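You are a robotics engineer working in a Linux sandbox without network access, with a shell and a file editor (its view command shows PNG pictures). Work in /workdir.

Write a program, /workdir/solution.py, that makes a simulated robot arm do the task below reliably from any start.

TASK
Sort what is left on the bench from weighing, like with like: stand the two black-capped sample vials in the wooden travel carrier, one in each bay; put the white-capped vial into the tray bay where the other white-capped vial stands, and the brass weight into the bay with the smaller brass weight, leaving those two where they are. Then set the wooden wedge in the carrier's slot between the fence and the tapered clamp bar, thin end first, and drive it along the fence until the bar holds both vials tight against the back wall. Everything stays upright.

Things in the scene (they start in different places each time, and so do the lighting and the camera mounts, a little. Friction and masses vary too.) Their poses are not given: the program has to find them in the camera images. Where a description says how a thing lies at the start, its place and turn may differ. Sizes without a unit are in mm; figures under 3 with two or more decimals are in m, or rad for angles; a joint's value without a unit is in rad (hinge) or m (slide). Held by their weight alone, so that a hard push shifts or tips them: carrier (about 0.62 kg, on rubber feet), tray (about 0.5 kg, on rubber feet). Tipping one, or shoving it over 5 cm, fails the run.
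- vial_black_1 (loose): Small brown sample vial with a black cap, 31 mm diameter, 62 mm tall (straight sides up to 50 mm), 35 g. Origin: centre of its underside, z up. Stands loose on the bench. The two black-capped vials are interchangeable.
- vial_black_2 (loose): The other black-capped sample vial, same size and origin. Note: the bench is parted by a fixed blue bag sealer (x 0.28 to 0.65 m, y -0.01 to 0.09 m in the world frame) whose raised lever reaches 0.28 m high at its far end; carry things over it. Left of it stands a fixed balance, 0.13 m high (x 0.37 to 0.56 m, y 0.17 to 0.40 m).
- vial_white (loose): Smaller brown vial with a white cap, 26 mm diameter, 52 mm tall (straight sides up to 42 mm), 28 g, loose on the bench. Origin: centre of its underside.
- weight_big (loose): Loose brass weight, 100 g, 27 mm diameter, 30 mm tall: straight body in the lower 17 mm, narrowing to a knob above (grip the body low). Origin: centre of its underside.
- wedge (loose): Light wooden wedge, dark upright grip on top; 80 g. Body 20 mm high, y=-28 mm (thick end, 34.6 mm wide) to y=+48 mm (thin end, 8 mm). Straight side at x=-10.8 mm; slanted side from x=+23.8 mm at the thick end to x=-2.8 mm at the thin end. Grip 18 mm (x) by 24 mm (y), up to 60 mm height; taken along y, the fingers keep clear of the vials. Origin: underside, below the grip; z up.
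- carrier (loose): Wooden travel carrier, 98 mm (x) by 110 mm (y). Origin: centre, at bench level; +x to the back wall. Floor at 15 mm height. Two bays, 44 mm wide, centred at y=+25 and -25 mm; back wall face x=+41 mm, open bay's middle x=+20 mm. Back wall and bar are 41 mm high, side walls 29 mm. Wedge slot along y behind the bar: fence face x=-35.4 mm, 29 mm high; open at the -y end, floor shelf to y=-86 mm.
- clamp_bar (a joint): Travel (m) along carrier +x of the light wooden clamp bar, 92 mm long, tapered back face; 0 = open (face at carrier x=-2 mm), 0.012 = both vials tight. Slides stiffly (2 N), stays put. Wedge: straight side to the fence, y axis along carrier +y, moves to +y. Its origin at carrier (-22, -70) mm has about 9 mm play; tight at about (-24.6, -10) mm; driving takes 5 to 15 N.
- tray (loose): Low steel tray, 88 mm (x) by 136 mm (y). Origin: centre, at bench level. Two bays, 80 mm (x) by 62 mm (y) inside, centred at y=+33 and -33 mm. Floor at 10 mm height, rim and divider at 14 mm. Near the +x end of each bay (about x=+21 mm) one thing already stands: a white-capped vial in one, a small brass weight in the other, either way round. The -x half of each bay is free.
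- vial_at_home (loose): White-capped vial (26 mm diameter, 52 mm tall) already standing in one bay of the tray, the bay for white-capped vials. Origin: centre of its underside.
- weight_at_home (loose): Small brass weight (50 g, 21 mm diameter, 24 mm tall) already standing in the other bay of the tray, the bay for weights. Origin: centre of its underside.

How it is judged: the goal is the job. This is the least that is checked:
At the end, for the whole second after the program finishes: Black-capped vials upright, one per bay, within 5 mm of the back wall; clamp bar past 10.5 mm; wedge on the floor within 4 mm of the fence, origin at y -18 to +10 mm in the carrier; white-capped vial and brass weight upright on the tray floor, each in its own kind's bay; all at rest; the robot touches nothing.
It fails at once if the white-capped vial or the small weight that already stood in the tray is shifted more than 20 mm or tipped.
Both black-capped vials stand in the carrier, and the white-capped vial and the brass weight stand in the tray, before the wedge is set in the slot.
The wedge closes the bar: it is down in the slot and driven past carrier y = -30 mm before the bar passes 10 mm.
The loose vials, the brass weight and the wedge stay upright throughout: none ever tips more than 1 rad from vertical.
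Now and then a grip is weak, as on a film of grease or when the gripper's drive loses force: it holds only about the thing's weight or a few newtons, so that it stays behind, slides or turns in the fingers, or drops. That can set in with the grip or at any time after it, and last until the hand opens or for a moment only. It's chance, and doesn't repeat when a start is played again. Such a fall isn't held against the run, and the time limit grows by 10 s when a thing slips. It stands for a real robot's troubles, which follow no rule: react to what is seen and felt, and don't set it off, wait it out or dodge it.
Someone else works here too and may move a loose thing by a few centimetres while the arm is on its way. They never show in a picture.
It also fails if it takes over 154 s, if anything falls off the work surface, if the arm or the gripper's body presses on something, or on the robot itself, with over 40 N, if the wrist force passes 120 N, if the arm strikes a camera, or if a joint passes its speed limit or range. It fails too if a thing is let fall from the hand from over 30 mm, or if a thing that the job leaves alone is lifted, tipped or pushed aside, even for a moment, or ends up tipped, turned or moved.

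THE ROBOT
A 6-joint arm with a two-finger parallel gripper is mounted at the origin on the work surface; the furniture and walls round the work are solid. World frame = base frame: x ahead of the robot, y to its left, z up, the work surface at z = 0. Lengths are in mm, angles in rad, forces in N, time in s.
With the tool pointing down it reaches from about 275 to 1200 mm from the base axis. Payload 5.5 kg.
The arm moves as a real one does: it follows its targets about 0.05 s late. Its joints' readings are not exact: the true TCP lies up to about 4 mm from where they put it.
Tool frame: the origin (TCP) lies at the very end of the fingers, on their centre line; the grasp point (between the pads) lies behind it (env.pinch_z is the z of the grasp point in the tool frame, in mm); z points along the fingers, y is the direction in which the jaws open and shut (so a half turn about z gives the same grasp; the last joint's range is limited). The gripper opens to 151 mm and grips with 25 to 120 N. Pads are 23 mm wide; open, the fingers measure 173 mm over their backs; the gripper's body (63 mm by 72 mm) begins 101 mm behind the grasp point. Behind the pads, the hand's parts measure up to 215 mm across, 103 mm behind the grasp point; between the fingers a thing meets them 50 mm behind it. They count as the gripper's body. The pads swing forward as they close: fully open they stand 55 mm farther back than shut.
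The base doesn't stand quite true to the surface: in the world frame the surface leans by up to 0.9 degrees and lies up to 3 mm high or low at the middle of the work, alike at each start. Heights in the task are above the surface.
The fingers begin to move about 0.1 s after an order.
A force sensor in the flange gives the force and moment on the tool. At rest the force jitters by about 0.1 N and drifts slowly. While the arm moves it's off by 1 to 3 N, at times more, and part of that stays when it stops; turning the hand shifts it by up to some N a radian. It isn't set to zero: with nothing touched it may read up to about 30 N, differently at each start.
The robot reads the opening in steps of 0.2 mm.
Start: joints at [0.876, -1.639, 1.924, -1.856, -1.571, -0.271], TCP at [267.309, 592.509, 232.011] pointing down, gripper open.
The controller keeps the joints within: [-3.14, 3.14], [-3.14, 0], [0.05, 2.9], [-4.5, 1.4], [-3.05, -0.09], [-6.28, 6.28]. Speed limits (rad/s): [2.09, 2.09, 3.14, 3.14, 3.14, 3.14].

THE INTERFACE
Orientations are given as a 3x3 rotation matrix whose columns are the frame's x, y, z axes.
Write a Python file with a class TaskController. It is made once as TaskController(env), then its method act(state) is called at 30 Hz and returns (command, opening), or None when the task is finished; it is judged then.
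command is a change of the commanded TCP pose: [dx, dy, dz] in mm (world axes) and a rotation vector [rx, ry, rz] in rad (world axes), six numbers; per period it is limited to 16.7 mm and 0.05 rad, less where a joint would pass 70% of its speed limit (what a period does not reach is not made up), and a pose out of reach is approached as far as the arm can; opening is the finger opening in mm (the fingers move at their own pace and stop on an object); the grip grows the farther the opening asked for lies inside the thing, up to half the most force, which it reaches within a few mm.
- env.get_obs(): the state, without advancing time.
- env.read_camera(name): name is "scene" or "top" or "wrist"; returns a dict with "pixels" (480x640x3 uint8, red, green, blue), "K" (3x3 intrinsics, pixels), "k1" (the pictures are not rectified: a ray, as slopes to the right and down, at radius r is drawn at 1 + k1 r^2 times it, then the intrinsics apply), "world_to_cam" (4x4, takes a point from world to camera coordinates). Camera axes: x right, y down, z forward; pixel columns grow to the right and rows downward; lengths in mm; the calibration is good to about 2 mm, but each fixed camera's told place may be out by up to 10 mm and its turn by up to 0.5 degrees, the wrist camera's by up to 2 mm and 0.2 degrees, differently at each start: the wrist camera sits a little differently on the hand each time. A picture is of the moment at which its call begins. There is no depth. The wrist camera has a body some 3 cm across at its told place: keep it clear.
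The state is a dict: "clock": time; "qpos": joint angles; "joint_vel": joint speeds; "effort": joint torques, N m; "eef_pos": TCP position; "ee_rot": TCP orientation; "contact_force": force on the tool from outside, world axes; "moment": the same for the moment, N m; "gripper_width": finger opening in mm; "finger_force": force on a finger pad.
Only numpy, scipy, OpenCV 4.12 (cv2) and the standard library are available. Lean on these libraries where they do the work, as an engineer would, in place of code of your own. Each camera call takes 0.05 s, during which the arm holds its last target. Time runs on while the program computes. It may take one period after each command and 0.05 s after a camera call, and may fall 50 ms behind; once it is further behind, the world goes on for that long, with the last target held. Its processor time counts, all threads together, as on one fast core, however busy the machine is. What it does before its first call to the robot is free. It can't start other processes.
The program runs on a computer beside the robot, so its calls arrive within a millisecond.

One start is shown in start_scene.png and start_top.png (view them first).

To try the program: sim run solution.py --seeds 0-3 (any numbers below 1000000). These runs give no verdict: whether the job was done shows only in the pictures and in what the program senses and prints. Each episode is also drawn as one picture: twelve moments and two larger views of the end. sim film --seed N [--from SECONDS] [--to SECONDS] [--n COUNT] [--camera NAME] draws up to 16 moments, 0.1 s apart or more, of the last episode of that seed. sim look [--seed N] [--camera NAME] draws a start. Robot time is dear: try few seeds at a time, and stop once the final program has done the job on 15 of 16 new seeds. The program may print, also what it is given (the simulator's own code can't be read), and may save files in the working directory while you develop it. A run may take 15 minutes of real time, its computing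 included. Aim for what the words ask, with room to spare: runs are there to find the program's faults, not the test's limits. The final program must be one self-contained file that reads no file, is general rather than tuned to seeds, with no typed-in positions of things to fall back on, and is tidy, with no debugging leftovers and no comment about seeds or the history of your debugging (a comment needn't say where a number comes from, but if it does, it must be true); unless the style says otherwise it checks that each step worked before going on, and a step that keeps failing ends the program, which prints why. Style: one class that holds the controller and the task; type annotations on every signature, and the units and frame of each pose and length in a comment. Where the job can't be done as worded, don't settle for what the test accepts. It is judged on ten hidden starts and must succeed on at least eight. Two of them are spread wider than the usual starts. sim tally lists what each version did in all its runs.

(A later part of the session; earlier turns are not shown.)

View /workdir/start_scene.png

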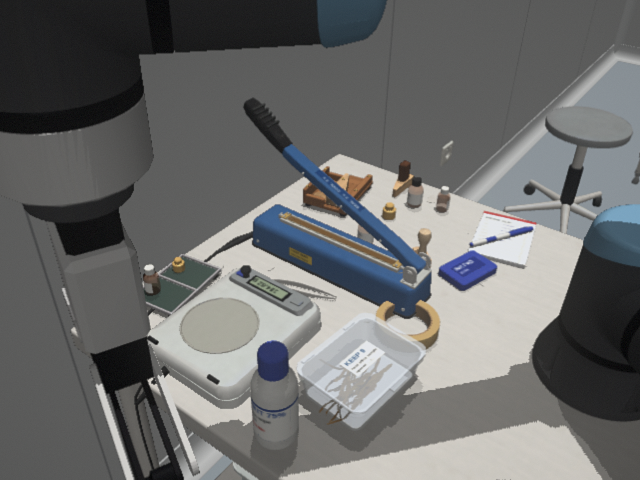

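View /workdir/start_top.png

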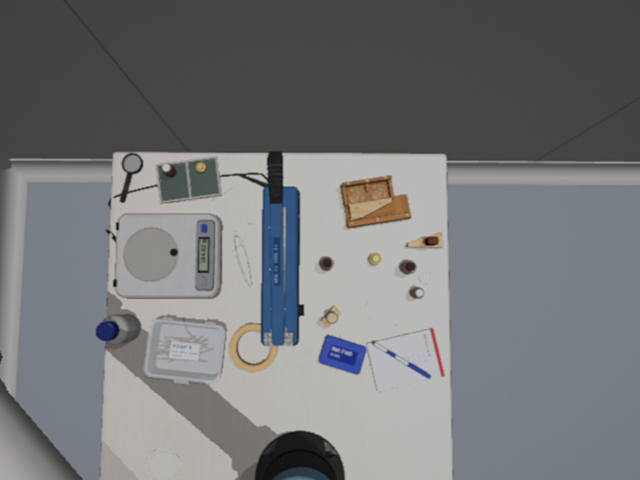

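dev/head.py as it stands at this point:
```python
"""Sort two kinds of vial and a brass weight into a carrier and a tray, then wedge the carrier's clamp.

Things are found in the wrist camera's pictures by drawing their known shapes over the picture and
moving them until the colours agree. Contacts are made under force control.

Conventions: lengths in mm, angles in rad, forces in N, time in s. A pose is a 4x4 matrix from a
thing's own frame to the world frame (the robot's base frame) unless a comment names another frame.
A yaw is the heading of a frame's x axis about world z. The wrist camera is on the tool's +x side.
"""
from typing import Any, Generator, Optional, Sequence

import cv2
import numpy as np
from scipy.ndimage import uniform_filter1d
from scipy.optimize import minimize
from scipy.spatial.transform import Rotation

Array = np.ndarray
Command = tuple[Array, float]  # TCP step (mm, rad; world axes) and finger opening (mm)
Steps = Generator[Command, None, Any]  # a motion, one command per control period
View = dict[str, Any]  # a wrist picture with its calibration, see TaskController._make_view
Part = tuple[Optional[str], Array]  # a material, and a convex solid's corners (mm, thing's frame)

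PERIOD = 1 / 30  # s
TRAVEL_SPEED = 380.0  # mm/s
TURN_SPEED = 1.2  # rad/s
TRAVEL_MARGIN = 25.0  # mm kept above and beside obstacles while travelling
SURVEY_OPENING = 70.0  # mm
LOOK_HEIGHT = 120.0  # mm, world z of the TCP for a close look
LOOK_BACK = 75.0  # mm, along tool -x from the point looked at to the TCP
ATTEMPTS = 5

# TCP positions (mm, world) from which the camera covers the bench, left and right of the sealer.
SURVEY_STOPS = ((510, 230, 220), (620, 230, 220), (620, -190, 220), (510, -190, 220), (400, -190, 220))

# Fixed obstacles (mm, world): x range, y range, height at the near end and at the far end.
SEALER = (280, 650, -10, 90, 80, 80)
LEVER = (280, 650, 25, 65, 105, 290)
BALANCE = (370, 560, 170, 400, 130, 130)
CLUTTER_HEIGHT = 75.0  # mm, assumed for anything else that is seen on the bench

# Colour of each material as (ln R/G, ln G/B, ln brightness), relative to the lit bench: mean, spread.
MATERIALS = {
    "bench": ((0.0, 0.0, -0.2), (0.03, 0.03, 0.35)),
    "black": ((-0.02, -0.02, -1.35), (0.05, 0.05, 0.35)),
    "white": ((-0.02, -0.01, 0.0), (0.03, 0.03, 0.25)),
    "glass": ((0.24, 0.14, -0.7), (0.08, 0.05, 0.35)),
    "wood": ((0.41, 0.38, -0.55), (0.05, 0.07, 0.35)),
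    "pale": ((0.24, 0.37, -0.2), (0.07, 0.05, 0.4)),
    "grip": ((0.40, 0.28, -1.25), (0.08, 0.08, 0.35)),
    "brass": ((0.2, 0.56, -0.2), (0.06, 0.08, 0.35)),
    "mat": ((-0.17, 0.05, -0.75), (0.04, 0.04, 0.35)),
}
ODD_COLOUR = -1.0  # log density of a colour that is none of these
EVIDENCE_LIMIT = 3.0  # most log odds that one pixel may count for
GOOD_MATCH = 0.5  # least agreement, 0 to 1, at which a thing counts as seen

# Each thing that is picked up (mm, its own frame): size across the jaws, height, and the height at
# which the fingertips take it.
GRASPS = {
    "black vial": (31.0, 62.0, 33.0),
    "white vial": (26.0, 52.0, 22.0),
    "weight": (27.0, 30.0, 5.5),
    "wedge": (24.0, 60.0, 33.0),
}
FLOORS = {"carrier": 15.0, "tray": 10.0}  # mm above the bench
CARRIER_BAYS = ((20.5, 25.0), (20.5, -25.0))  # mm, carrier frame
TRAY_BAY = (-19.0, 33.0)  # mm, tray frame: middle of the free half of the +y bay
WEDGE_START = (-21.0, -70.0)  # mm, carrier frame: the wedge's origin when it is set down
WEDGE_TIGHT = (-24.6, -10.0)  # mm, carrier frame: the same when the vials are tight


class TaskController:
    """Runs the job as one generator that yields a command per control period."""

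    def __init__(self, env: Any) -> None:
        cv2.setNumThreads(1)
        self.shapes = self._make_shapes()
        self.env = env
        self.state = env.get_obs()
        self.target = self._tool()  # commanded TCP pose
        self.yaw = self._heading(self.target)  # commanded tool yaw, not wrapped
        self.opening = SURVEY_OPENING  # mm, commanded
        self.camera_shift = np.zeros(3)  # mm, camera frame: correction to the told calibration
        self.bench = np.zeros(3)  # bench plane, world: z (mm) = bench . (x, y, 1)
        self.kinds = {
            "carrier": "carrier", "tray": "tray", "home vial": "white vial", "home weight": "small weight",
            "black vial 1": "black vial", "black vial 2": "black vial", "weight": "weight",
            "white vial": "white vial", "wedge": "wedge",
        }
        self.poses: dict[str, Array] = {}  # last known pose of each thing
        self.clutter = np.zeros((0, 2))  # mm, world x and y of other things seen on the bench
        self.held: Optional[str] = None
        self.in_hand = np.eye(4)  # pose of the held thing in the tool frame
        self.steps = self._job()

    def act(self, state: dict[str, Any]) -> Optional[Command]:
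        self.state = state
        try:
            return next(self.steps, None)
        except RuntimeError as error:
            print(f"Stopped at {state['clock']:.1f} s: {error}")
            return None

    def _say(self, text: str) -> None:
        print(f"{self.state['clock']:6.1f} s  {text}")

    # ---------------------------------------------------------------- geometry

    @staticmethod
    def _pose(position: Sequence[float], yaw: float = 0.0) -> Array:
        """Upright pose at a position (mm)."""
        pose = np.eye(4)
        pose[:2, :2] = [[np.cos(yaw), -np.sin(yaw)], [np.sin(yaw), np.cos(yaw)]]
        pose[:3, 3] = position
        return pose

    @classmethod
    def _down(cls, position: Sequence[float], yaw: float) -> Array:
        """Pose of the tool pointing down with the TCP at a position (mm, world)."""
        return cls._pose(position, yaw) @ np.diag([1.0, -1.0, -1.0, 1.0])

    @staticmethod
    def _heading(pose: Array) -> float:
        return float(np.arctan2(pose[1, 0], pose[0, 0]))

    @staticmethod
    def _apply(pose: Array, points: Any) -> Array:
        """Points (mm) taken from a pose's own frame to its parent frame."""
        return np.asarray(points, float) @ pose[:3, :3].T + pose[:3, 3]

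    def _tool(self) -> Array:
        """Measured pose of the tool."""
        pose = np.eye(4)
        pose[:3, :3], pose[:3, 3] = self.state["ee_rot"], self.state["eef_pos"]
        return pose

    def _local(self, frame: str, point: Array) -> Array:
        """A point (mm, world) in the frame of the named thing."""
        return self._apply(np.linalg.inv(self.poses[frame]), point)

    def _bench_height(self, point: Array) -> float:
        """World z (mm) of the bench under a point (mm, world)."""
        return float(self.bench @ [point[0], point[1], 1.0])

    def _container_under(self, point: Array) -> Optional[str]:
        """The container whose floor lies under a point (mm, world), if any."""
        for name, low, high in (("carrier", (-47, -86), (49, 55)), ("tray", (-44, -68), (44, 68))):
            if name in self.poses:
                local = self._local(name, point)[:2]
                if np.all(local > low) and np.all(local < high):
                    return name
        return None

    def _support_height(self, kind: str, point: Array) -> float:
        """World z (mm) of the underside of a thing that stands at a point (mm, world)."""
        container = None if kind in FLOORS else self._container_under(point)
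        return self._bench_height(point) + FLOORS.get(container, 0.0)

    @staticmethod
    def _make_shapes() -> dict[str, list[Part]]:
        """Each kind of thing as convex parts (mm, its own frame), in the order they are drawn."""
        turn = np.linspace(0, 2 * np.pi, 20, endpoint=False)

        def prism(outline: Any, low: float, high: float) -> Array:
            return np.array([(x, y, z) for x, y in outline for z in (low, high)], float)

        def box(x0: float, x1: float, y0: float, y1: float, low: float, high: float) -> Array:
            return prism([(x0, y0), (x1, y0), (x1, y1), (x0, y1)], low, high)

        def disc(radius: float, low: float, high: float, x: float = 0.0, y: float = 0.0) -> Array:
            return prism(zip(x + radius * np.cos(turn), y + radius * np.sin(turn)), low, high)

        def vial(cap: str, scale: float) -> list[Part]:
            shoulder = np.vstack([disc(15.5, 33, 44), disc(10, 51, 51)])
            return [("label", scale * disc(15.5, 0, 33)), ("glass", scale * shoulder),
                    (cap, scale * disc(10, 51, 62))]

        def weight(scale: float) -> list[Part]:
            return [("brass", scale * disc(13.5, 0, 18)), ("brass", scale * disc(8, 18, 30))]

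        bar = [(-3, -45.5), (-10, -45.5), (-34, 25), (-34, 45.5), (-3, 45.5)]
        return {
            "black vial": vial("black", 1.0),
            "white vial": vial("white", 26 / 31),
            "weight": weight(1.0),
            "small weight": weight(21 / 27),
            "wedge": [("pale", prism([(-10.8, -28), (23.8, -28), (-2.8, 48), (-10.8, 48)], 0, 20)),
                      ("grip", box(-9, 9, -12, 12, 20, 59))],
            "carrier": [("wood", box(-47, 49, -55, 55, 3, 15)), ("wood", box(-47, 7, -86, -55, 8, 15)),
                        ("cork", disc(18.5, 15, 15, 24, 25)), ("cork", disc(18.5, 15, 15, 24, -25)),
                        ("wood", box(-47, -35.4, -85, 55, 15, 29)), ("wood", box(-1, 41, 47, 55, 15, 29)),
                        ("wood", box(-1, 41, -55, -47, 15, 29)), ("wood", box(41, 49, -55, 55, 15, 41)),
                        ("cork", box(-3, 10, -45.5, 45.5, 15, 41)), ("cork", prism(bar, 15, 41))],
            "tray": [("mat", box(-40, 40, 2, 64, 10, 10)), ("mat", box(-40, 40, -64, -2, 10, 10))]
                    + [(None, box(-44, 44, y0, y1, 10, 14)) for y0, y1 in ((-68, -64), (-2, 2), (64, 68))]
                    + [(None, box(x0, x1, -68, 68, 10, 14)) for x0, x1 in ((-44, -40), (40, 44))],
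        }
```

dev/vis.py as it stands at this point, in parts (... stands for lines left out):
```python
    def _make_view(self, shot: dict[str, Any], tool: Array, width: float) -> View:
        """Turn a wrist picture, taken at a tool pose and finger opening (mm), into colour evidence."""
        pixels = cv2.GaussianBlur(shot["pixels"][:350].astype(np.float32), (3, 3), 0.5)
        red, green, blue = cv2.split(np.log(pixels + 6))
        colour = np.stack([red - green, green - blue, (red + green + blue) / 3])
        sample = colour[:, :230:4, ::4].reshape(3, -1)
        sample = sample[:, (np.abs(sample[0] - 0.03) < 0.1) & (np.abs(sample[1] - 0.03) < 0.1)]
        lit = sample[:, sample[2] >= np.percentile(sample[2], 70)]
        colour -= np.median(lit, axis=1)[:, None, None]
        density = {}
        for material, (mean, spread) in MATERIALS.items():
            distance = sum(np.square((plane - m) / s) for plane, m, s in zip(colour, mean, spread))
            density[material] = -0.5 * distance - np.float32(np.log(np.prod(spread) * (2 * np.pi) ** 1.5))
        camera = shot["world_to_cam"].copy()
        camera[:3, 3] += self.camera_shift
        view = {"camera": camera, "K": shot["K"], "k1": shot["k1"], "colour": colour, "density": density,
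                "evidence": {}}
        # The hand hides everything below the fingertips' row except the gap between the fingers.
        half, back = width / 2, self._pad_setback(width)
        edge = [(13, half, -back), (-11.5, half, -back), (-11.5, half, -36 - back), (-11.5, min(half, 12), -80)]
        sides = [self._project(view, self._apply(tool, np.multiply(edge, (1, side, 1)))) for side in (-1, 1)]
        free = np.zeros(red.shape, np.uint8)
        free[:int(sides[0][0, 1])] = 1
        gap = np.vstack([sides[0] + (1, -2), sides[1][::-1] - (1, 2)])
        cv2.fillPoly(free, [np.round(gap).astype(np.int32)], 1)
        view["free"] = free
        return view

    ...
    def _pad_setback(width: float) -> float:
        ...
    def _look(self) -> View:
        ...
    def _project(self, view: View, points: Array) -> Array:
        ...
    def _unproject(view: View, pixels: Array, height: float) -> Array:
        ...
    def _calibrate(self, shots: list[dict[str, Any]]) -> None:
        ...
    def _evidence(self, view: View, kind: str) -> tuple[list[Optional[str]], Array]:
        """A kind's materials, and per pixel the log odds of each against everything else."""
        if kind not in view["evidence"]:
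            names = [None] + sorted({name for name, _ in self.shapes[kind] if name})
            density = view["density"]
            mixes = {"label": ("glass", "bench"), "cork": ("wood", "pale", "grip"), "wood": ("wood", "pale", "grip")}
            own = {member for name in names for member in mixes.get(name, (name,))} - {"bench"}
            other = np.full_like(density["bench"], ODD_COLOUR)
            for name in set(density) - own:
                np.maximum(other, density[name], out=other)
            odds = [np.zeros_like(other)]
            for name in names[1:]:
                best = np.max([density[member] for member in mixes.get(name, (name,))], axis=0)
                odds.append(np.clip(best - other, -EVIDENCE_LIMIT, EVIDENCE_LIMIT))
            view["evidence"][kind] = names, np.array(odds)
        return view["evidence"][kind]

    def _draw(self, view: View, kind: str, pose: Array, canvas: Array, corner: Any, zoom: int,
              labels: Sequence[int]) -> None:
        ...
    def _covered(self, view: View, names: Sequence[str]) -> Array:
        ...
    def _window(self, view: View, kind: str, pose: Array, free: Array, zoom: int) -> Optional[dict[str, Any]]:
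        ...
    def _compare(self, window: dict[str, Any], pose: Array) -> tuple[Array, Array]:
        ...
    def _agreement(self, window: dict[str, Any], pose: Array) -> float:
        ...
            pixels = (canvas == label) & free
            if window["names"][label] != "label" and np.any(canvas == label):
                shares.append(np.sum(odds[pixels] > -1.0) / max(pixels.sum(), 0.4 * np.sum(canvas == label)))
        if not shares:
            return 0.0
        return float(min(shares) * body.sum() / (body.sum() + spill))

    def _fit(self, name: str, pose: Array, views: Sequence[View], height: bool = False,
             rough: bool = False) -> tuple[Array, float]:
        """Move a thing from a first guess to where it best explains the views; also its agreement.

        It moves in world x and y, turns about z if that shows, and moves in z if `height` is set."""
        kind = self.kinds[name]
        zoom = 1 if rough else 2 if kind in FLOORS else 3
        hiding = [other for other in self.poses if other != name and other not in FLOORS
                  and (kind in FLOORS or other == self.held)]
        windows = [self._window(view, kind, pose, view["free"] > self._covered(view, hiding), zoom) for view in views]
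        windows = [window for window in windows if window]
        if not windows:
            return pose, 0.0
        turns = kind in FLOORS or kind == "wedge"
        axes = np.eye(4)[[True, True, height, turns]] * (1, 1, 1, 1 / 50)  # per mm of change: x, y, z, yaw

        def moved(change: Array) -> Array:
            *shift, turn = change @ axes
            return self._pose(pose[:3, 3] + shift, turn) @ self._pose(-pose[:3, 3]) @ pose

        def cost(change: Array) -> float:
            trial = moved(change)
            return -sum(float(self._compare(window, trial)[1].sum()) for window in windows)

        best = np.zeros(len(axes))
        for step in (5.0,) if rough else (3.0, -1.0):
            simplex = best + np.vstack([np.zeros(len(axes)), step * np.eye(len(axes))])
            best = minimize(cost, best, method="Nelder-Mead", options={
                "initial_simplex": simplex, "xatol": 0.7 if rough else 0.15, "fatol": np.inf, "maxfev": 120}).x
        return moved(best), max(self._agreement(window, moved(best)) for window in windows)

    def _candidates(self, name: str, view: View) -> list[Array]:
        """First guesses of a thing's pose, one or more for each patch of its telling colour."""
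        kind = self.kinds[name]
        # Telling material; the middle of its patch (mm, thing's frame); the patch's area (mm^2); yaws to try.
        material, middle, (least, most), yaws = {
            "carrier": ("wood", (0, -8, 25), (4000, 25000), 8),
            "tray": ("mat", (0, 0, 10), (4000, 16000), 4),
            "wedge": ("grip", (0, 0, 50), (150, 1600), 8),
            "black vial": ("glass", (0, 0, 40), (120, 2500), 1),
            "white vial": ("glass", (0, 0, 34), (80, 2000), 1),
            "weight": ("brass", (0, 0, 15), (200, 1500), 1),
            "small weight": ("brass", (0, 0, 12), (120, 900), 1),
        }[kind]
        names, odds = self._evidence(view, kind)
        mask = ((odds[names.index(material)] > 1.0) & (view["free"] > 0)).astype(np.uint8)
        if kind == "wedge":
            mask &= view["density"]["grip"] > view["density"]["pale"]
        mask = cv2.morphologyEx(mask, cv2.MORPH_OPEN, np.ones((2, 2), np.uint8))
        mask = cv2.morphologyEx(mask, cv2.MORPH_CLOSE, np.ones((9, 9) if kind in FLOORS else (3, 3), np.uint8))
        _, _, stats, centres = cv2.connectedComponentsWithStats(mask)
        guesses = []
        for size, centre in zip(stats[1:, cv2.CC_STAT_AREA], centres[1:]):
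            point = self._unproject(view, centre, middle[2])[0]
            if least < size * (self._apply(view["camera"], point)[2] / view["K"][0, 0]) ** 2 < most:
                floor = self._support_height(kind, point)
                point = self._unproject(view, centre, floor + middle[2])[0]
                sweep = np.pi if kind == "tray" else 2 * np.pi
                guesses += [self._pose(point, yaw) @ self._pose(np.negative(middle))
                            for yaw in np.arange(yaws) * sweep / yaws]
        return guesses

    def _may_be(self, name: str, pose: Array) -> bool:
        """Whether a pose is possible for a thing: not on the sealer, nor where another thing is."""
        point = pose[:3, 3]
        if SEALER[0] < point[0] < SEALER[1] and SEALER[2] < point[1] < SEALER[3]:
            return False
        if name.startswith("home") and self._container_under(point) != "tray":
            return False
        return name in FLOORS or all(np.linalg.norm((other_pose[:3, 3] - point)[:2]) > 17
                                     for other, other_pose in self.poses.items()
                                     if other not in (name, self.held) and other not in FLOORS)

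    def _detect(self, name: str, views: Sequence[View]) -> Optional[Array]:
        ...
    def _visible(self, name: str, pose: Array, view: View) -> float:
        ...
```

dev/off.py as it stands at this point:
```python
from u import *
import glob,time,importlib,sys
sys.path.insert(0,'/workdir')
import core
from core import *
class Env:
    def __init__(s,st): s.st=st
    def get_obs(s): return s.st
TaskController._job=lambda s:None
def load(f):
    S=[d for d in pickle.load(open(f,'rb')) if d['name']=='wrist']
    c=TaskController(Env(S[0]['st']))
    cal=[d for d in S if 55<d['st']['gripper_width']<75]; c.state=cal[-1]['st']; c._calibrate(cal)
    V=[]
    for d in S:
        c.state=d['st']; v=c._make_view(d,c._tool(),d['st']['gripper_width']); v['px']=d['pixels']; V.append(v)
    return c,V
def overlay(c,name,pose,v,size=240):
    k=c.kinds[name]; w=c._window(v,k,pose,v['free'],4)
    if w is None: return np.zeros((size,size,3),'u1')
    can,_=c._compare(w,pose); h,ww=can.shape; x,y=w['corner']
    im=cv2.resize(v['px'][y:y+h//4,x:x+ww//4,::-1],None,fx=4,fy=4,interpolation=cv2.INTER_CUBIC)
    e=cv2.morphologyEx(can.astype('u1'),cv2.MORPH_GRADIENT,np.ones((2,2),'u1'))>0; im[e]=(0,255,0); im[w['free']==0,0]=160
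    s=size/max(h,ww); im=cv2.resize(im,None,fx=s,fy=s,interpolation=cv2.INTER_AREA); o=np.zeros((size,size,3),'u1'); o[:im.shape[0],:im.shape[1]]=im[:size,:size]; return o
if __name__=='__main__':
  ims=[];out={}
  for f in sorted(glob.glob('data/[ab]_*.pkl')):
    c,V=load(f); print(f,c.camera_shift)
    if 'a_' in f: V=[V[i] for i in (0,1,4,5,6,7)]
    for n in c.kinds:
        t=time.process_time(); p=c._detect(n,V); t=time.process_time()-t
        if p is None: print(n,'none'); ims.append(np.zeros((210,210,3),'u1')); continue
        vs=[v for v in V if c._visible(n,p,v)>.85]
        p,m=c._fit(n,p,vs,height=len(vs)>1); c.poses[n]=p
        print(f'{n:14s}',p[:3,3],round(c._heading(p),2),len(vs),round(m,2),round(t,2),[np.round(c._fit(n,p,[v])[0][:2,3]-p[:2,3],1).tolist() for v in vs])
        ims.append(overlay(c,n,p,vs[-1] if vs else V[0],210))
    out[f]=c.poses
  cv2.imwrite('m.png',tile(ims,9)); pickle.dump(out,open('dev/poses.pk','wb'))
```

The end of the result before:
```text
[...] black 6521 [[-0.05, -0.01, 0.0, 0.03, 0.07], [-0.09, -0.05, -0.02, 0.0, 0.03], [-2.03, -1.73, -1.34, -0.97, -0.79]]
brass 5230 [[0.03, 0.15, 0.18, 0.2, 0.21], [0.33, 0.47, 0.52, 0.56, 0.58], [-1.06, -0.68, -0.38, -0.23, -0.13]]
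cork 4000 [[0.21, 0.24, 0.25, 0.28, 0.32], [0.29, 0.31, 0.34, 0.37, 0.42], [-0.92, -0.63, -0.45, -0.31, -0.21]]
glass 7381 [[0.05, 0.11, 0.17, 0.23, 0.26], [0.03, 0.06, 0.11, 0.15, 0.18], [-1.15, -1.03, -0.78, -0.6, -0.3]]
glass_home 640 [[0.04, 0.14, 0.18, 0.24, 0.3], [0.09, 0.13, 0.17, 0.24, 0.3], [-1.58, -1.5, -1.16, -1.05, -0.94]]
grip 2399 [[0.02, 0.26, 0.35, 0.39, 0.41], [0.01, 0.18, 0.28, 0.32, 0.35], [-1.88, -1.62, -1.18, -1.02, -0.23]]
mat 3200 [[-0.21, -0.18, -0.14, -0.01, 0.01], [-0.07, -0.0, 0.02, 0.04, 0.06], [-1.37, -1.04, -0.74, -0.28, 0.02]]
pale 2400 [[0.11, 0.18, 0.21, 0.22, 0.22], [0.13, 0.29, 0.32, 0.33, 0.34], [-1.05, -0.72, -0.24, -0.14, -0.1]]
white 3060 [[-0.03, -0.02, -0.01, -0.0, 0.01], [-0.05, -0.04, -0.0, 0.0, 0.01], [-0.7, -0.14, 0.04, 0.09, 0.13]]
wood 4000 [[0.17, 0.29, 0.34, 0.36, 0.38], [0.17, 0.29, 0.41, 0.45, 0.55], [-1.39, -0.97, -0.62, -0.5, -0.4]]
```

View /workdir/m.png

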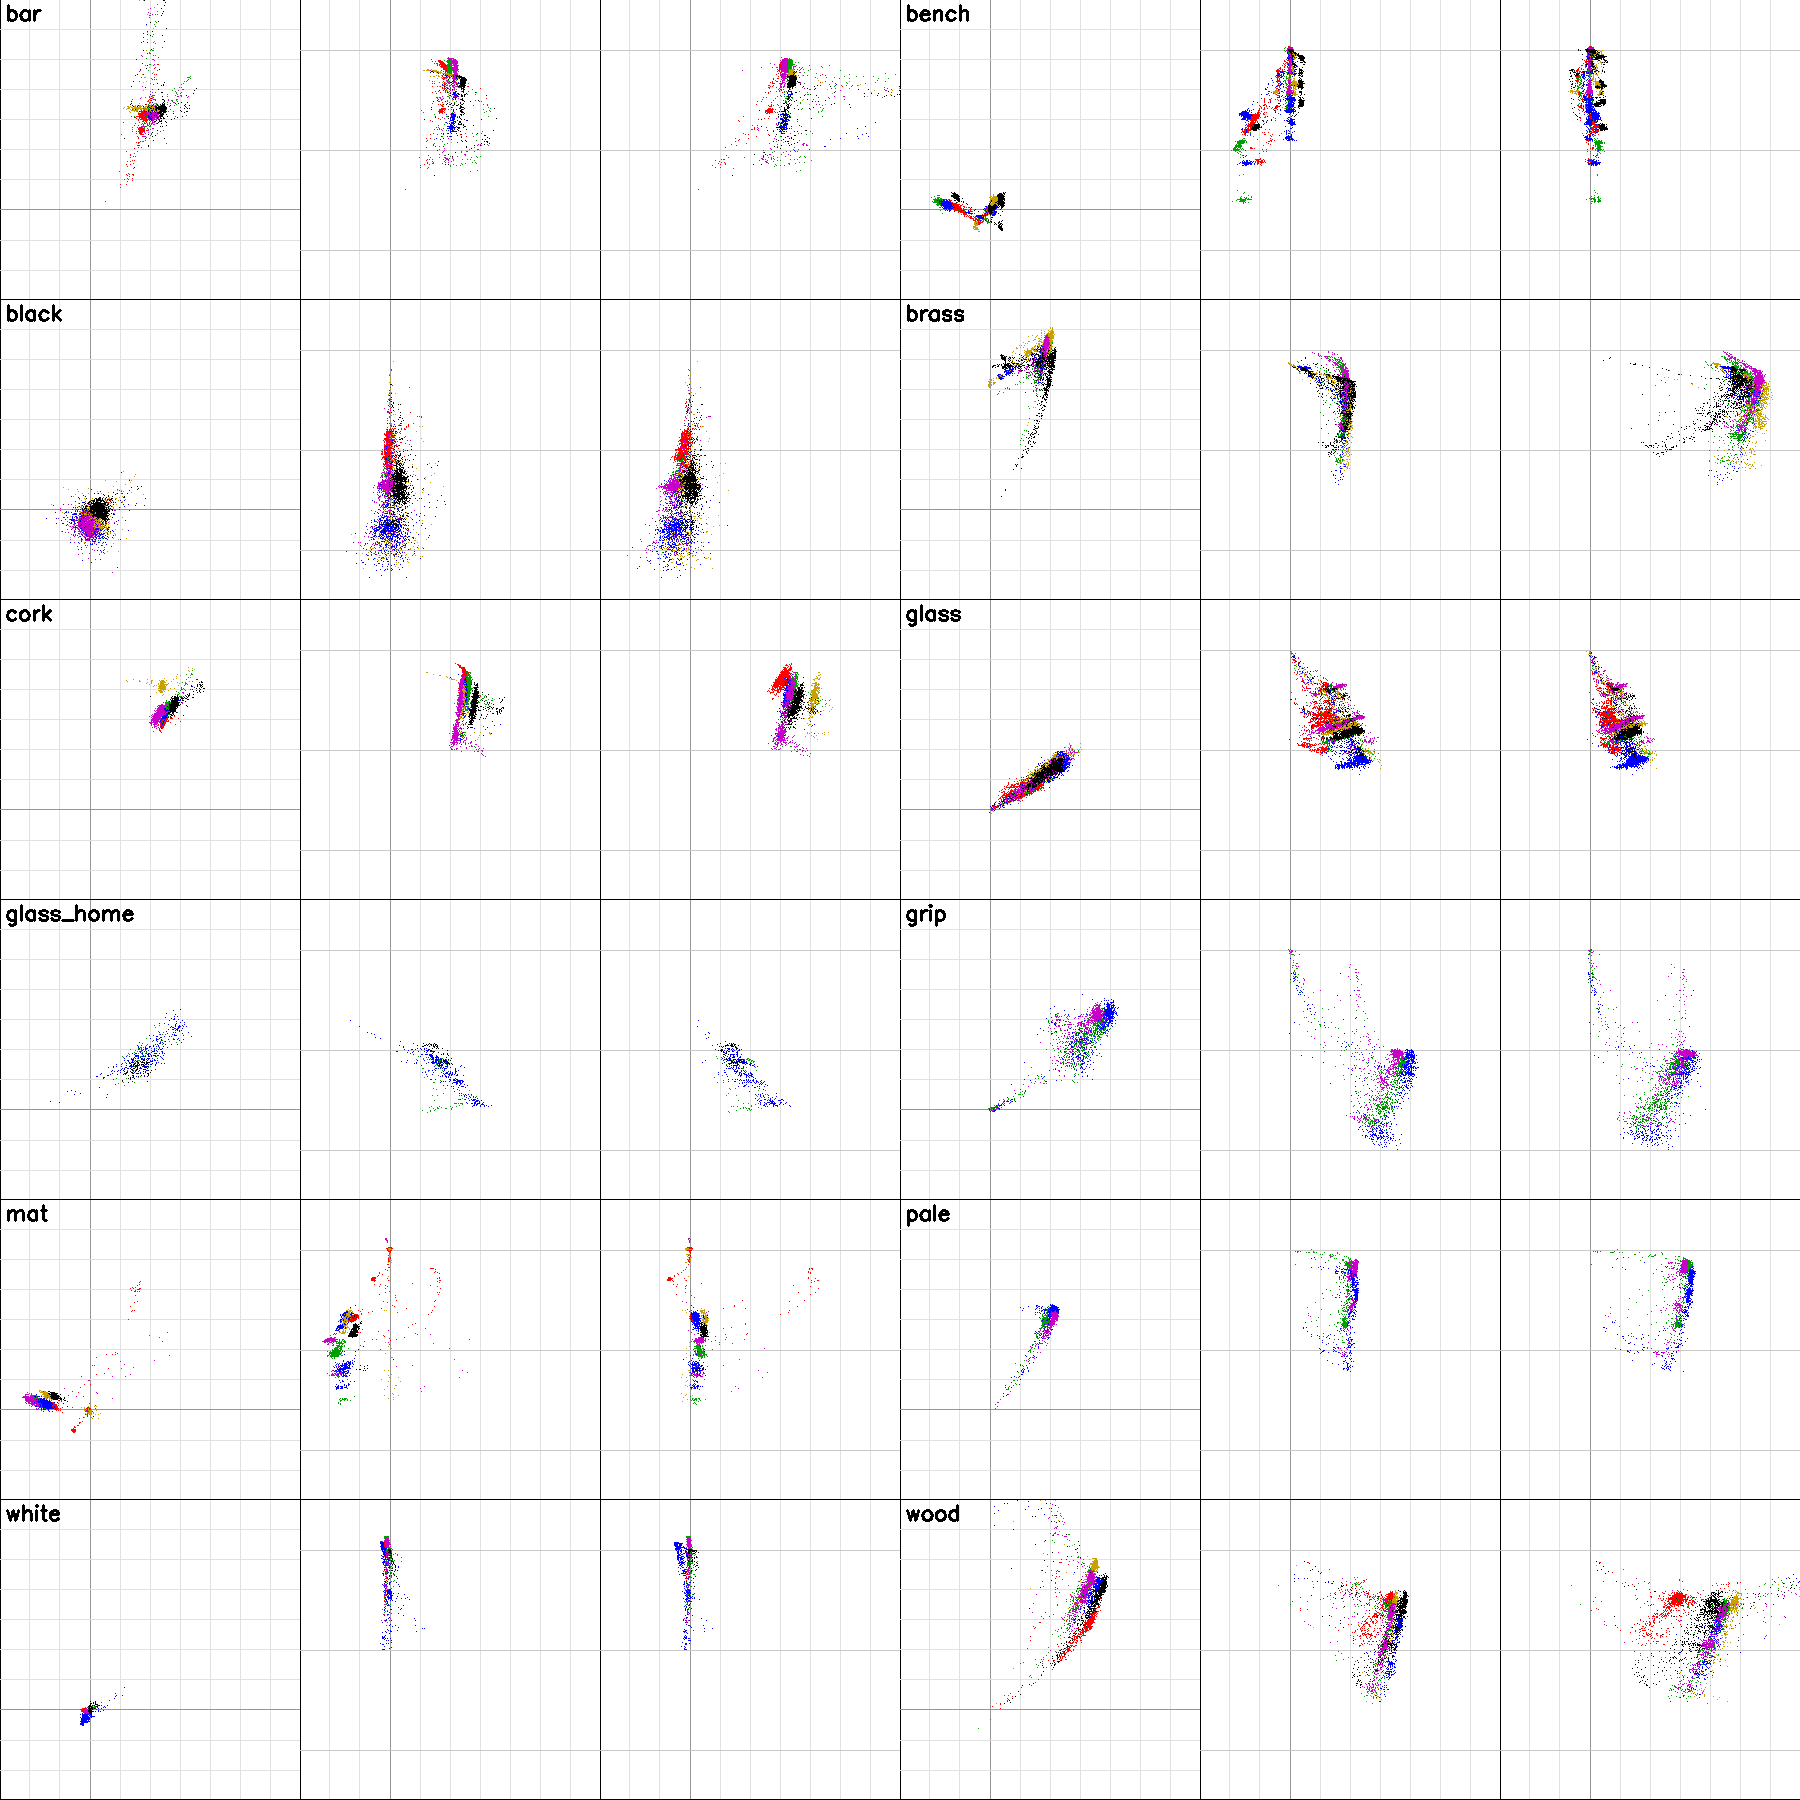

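```bash
cd /workdir; python3 - <<'E'
import re
h=open('dev/head.py').read()
i=h.index('# Colour of each material'); j=h.index('ODD_COLOUR')
h=h[:i]+'''# Each material's colour relative to the lit bench: mean (ln R/G, ln G/B, ln brightness), then its
# spread in saturation, hue and brightness.
MATERIALS = {
    "bench": ((0.005, 0.0, -0.25), (0.03, 0.03, 0.4)),
    "black": ((0.0, -0.015, -1.4), (0.04, 0.04, 0.4)),
    "white": ((-0.01, -0.01, -0.05), (0.03, 0.03, 0.25)),
    "glass": ((0.18, 0.125, -0.85), (0.07, 0.035, 0.4)),
    "wood": ((0.33, 0.38, -0.7), (0.09, 0.055, 0.35)),
    "pale": ((0.2, 0.32, -0.35), (0.06, 0.05, 0.4)),
    "grip": ((0.33, 0.265, -1.35), (0.09, 0.045, 0.35)),
    "brass": ((0.16, 0.51, -0.4), (0.08, 0.06, 0.4)),
    "mat": ((-0.145, 0.03, -0.85), (0.05, 0.035, 0.4)),
}
# Parts that show more than one material.
MIXES = {"label": ("glass", "bench"), "timber": ("wood", "pale", "grip")}
'''+h[j:]
i=h.index('            "carrier": [("wood"'); j=h.index('            "tray": [("mat"')
h=h[:i]+'''            "carrier": [("timber", solid) for solid in (
                box(-47, 49, -55, 55, 3, 15), box(-47, 7, -86, -55, 8, 15), box(-47, -35.4, -85, 55, 15, 29),
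                box(-1, 41, -55, 55, 15, 29), box(41, 49, -55, 55, 15, 41), prism(bar, 15, 41))],
'''+h[j:]
h=h.replace('import minimize','import least_squares, minimize')
open('dev/head.py','w').write(h)
v=open('dev/vis.py').read()
v=v.replace('''            distance = sum(np.square((plane - m) / s) for plane, m, s in zip(colour, mean, spread))
''','''            axes = self._pose((0, 0, 0), np.arctan2(mean[1], mean[0]))[:3, :3].T / np.array(spread)[:, None]
            offsets = cv2.transform(colour, np.c_[axes, -axes @ mean])
            distance = cv2.transform(offsets * offsets, np.ones((1, 3)))
''')
v=v.replace('''colour = np.stack([red - green, green - blue, (red + green + blue) / 3])
        sample = colour[:, :230:4, ::4].reshape(3, -1)
        sample = sample[:, (np.abs(sample[0] - 0.03) < 0.1) & (np.abs(sample[1] - 0.03) < 0.1)]
        lit = sample[:, sample[2] >= np.percentile(sample[2], 70)]
        colour -= np.median(lit, axis=1)[:, None, None]''','''colour = cv2.merge([red - green, green - blue, (red + green + blue) / 3])
        sample = colour[:230:4, ::4].reshape(-1, 3)
        sample = sample[np.all(np.abs(sample[:, :2] - 0.03) < 0.15, axis=1)]
        colour -= np.median(sample[sample[:, 2] >= np.percentile(sample[:, 2], 85)], axis=0)''')
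v=v.replace('''            mixes = {"label": ("glass", "bench"), "cork": ("wood", "pale", "grip"), "wood": ("wood", "pale", "grip")}
''','').replace('mixes.get','MIXES.get').replace('"carrier": ("wood"','"carrier": ("timber"').replace('(9, 9) if kind','(13, 13) if kind')
v=v.replace('''views: Sequence[View], height: bool = False,
             rough: bool = False)''','''view: View, rough: bool = False)''')
i=v.index('        """Move a thing from a first'); j=v.index('        def moved')
v=v[:i]+'''        """Slide a thing, and turn it if that shows, to where it best explains a view; also its agreement."""
        kind = self.kinds[name]
        hiding = [other for other in self.poses if other != name and other not in FLOORS
                  and (kind in FLOORS or other == self.held)]
        zoom = 1 if rough else 2 if kind in FLOORS else 3
        window = self._window(view, kind, pose, view["free"] > self._covered(view, hiding), zoom)
        if window is None:
            return pose, 0.0
        turns = kind in FLOORS or kind == "wedge"
        axes = np.eye(4)[[True, True, False, turns]] * (1, 1, 1, 1 / 50)  # per mm of change: x, y, z, yaw

'''+v[j:]
v=v.replace('''            trial = moved(change)
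            return -sum(float(self._compare(window, trial)[1].sum()) for window in windows)''','''            return -float(self._compare(window, moved(change))[1].sum())''')
v=v.replace("max(self._agreement(window, moved(best)) for window in windows)","self._agreement(window, moved(best))").replace(', [view]',', view')
v=v.replace('''        if name.startswith("home") and self._container_under(point) != "tray":
            return False
        return name in FLOORS or all(np.linalg.norm((other_pose[:3, 3] - point)[:2]) > 17
                                     for other, other_pose in self.poses.items()
                                     if other not in (name, self.held) and other not in FLOORS)''','''        if name in FLOORS:
            return True
        container = self._container_under(point)
        if name not in self.handled and container != ("tray" if name.startswith("home") else None):
            return False
        return all(np.linalg.norm((known[:3, 3] - point)[:2]) > 17 for other, known in self.poses.items()
                   if other not in (name, self.held) and other not in FLOORS)''')
v+='''
    def _level_bench(self, views: Sequence[View]) -> None:
        """Find the bench plane from how the things' apparent places differ between views."""
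        sightings = []  # per thing: its apparent x, y (mm), and their change per mm that it stands higher
        for name, pose in self.poses.items():
            places, slopes = [], []
            for view in views:
                eye = np.linalg.inv(view["camera"])[:3, 3]
                if self._visible(name, pose, view) > 0.97 and abs(eye[1] - pose[1, 3]) < 200:
                    seen, match = self._fit(name, pose, view)
                    if match > GOOD_MATCH:
                        places.append(seen[:2, 3])
                        slopes.append((seen[:2, 3] - eye[:2]) / (eye[2] - seen[2, 3] - 25))
            if len(places) > 1:
                sightings.append((pose[:3, 3], places - np.mean(places, axis=0), slopes - np.mean(slopes, axis=0)))

        def errors(plane: Array) -> Array:
            misses = [(places - slopes * (plane - self.bench) @ np.eye(2) if False else
                       places - slopes * ((plane - self.bench) @ [point[0], point[1], 1])).ravel() / 0.3
                      for point, places, slopes in sightings]
            return np.concatenate(misses + [plane[:2] / 0.01, [plane @ [500, 0, 1] / 5]])

        self.bench = least_squares(errors, self.bench, loss="cauchy", x_scale=(0.01, 0.01, 5)).x
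        for name, pose in self.poses.items():
            pose[2, 3] = self._support_height(self.kinds[name], pose[:3, 3])
'''
v=v.replace('''(places - slopes * (plane - self.bench) @ np.eye(2) if False else
                       places''','(places')
open('dev/vis.py','w').write(v)
h=open('dev/head.py').read()
h=h.replace('        self.held: Opt','        self.handled: set[str] = set()  # things that have been picked up\n        self.held: Opt')
open('dev/head.py','w').write(h)
o=open('dev/off.py').read()
i=o.index("        vs=[v for"); j=o.index("    out[f]")
o=o[:i]+'''        c.poses[n]=p
        vs=[v for v in V if c._visible(n,p,v)>.97 and abs(np.linalg.inv(v['camera'])[1,3]-p[1,3])<200]
        F=[c._fit(n,p,v) for v in vs]
        print(f'{n:14s}',p[:3,3],round(c._heading(p),2),round(t,2),[(np.round(q[:2,3]-p[:2,3],1).tolist(),round(m,2)) for q,m in F])
        ims.append(overlay(c,n,F[-1][0] if vs else p,vs[-1] if vs else V[0],210))
    for k in range(2): c._level_bench(V); print('bench',c.bench*[1e3,1e3,1],[round(c._bench_height(q),1) for q in((620,220),(620,-190),(400,-190))])
'''+o[j:]
open('dev/off.py','w').write(o)
E
cat dev/head.py dev/vis.py > dev/core.py; rm m.png; python3 dev/off.py
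```

View /workdir/m.png

```text
data/a_621167.pkl [-3.17  2.77  0.  ]
carrier        [623.21 223.96   0.  ] 0.18 0.21 [([0.0, 0.0], 0.9), ([0.1, -0.6], 0.87)]
tray           [ 602.65 -219.46    0.  ] 3.1 0.18 [([0.2, 0.0], 0.88), ([1.5, -0.1], 0.87), ([1.6, -0.7], 0.86)]
home vial      [ 625.38 -188.17   10.  ] 0.0 0.04 [([-1.4, 0.7], 0.65), ([0.1, 0.5], 0.68), ([-0.1, -0.1], 0.84)]
home weight    [ 624.14 -255.19   10.  ] 0.0 0.02 [([-0.5, 1.5], 0.5), ([1.5, 1.8], 0.65), ([0.0, 0.0], 0.67)]
black vial 1   [553.82 -66.69   0.  ] 0.0 0.11 [([-1.9, 0.9], 0.8), ([-0.6, 0.6], 0.89), ([0.0, 0.0], 0.9)]
black vial 2   [ 513.18 -205.98    0.  ] 0.0 0.08 [([-1.5, 0.9], 0.81), ([0.0, 0.7], 0.82), ([0.7, 0.7], 0.82)]
weight         [ 469.54 -159.91    0.  ] 0.0 0.02 [([-3.3, 0.8], 0.29), ([-2.7, -1.7], 0.25), ([0.0, 0.0], 0.78)]
white vial     [ 477.89 -287.81    0.  ] 0.0 0.08 [([-2.4, 0.1], 0.76), ([-0.8, -0.0], 0.79), ([0.0, 0.0], 0.78)]
wedge none
bench [ 0.2  -3.9   0.77] [0.0, 1.6, 1.6]
bench [ 0.3  -5.49  1.25] [0.2, 2.5, 2.4]
data/b_14589.pkl [-1.31  2.83  0.  ]
carrier        [ 618.72 -239.41    0.  ] -0.17 0.16 [([0.0, -0.1], 0.96), ([1.4, -0.4], 0.94)]
tray           [627.63 198.62   0.  ] -0.18 0.06 [([0.0, 0.0], 0.86)]
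home vial none
home weight    [642.39 159.52  10.  ] 0.0 0.02 [([0.2, -0.0], 0.99)]
black vial 1   [569.86 -89.97   0.  ] 0.0 0.05 [([2.0, 3.7], 0.88), ([19.0, -5.1], 0.9)]
black vial 2   [588.79 -95.05   0.  ] 0.0 0.03 [([-17.0, 8.8], 0.88), ([0.0, 0.0], 0.91)]
weight         [ 520.2  -180.35    0.  ] 0.0 0.02 [([-0.8, 0.2], 0.91), ([0.0, 0.0], 0.92), ([-0.8, 0.2], 0.91)]
white vial     [ 431.94 -154.77    0.  ] 0.0 0.03 [([-0.1, 0.0], 0.84), ([1.2, -0.1], 0.82)]
wedge          [ 451.49 -246.31    0.  ] 0.28 0.1 [([-0.9, -0.6], 0.81), ([-0.0, -0.1], 0.8)]
bench [-8.83 -0.91  5.68] [0.0, 0.4, 2.3]
bench [-8.06 -0.84  5.19] [0.0, 0.4, 2.1]
data/b_19048.pkl [-2.23  2.1   0.  ]
carrier        [627.14 203.78   0.  ] -0.11 0.17 [([0.0, -0.2], 0.95)]
tray           [ 617.02 -155.2     0.  ] 0.13 0.09 [([-0.6, 0.3], 0.87), ([0.1, -0.0], 0.87)]
home vial      [ 641.66 -187.23   10.  ] 0.0 0.02 [([0.9, 1.0], 0.4), ([0.0, 0.0], 0.73)]
home weight    [ 634.11 -118.5    10.  ] 0.0 0.02 [([0.0, -0.1], 0.94), ([0.0, 0.0], 0.97)]
black vial 1   [ 408.12 -149.83    0.  ] 0.0 0.04 [([-0.1, 0.1], 0.93), ([1.3, 0.0], 0.92)]
black vial 2   [ 470.   -129.68    0.  ] 0.0 0.03 [([0.0, 0.0], 0.92), ([1.6, -1.2], 0.87)]
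weight         [ 362.74 -291.46    0.  ] 0.0 0.02 [([0.4, 0.0], 0.84)]
white vial     [471.74 -71.51   0.  ] 0.0 0.03 [([-1.4, -1.0], 0.55), ([0.0, 0.0], 0.81)]
wedge          [ 444.06 -234.31    0.  ] -0.32 0.2 [([-1.6, -0.0], 0.83), ([-0.3, 0.0], 0.83)]
bench [-56.21   2.12  35.06] [0.7, -0.2, 12.2]
bench [-52.86   1.18  32.56] [0.1, -0.4, 11.2]
data/b_26286.pkl [-1.24  2.    0.  ]
carrier        [ 636.75 -113.92    0.  ] -0.05 0.27 [([0.0, 0.0], 0.96)]
tray none
home vial none
home weight none
black vial 1   [ 547.69 -239.34    0.  ] 0.0 0.04 [([-1.2, 0.6], 0.88), ([0.0, 0.0], 0.87)]
black vial 2   [ 446.4  -286.27    0.  ] 0.0 0.03 [([-1.5, 0.2], 0.85), ([0.0, 0.0], 0.87)]
weight         [ 407.76 -159.35    0.  ] 0.0 0.02 [([-1.2, -0.1], 0.89), ([0.2, -0.2], 0.92)]
white vial     [ 376.47 -255.62    0.  ] 0.0 0.02 [([0.0, 0.0], 0.82)]
wedge          [ 517.71 -130.1     0.  ] 0.08 0.11 [([-2.1, 0.3], 0.73), ([0.0, 0.0], 0.73)]
bench [-2.8   1.18  9.96] [8.5, 8.0, 8.6]
bench [-2.3   1.17  9.59] [8.4, 7.9, 8.4]
data/b_5632.pkl [-1.66  2.85  0.  ]
carrier        [619.41 -93.04   0.  ] -0.2 0.27 [([0.0, 0.0], 0.96), ([1.3, 0.1], 0.93)]
tray           [624.13 243.49   0.  ] 2.99 0.06 [([0.0, 0.0], 0.87)]
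home vial none
home weight    [639.35 207.35  10.  ] 0.0 0.02 [([-0.0, -0.1], 0.99)]
black vial 1   [494.43 -73.87   0.  ] 0.0 0.04 [([-1.0, 0.5], 0.87), ([0.0, 0.0], 0.87)]
black vial 2   [ 373.75 -233.79    0.  ] 0.0 0.03 [([0.0, 0.0], 0.88)]
weight         [ 451.24 -234.41    0.  ] 0.0 0.02 [([-1.2, -0.4], 0.89), ([0.0, 0.1], 0.91)]
white vial     [ 405.39 -152.47    0.  ] 0.0 0.03 [([0.0, 0.0], 0.87), ([1.0, -0.1], 0.87)]
wedge          [ 532.09 -249.43    0.  ] -0.24 0.11 [([-1.4, -0.4], 0.82), ([0.0, 0.0], 0.8)]
bench [-62.51  -9.08  34.13] [-6.6, -2.9, 10.8]
bench [-52.16   0.54  26.73] [-5.5, -5.7, 5.8]
data/b_8426.pkl [-1.74  0.66  0.  ]
carrier        [ 600.23 -200.02    0.  ] -0.17 0.17 [([0.0, 0.0], 0.94)]
tray           [630.5  185.93   0.  ] 3.01 0.06 [([-0.3, -0.0], 0.84)]
home vial      [658.   214.68  10.  ] 0.0 0.02 [([0.0, 0.0], 0.8)]
home weight    [649.87 156.36  10.  ] 0.0 0.02 [([-0.8, -7.6], 0.91)]
black vial 1   [ 375.04 -208.92    0.  ] 0.0 0.05 [([-0.9, -0.0], 0.88), ([0.0, 0.0], 0.9)]
black vial 2   [594.7  -79.72   0.  ] 0.0 0.04 [([-0.6, 0.6], 0.86), ([0.0, 0.0], 0.89)]
weight         [ 453.53 -272.91    0.  ] 0.0 0.02 [([-1.9, -1.7], 0.67), ([0.0, 0.0], 0.78)]
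white vial     [ 358.82 -266.98    0.  ] 0.0 0.03 [([0.0, 0.0], 0.8)]
wedge          [ 440.32 -162.07    0.  ] -0.1 0.11 [([-1.8, 0.4], 0.12), ([0.1, 0.0], 0.6)]
bench [-4.9  -2.23  0.63] [-2.9, -2.0, -0.9]
bench [-54.74  -2.55  29.3 ] [-5.2, -4.2, 7.9]
```

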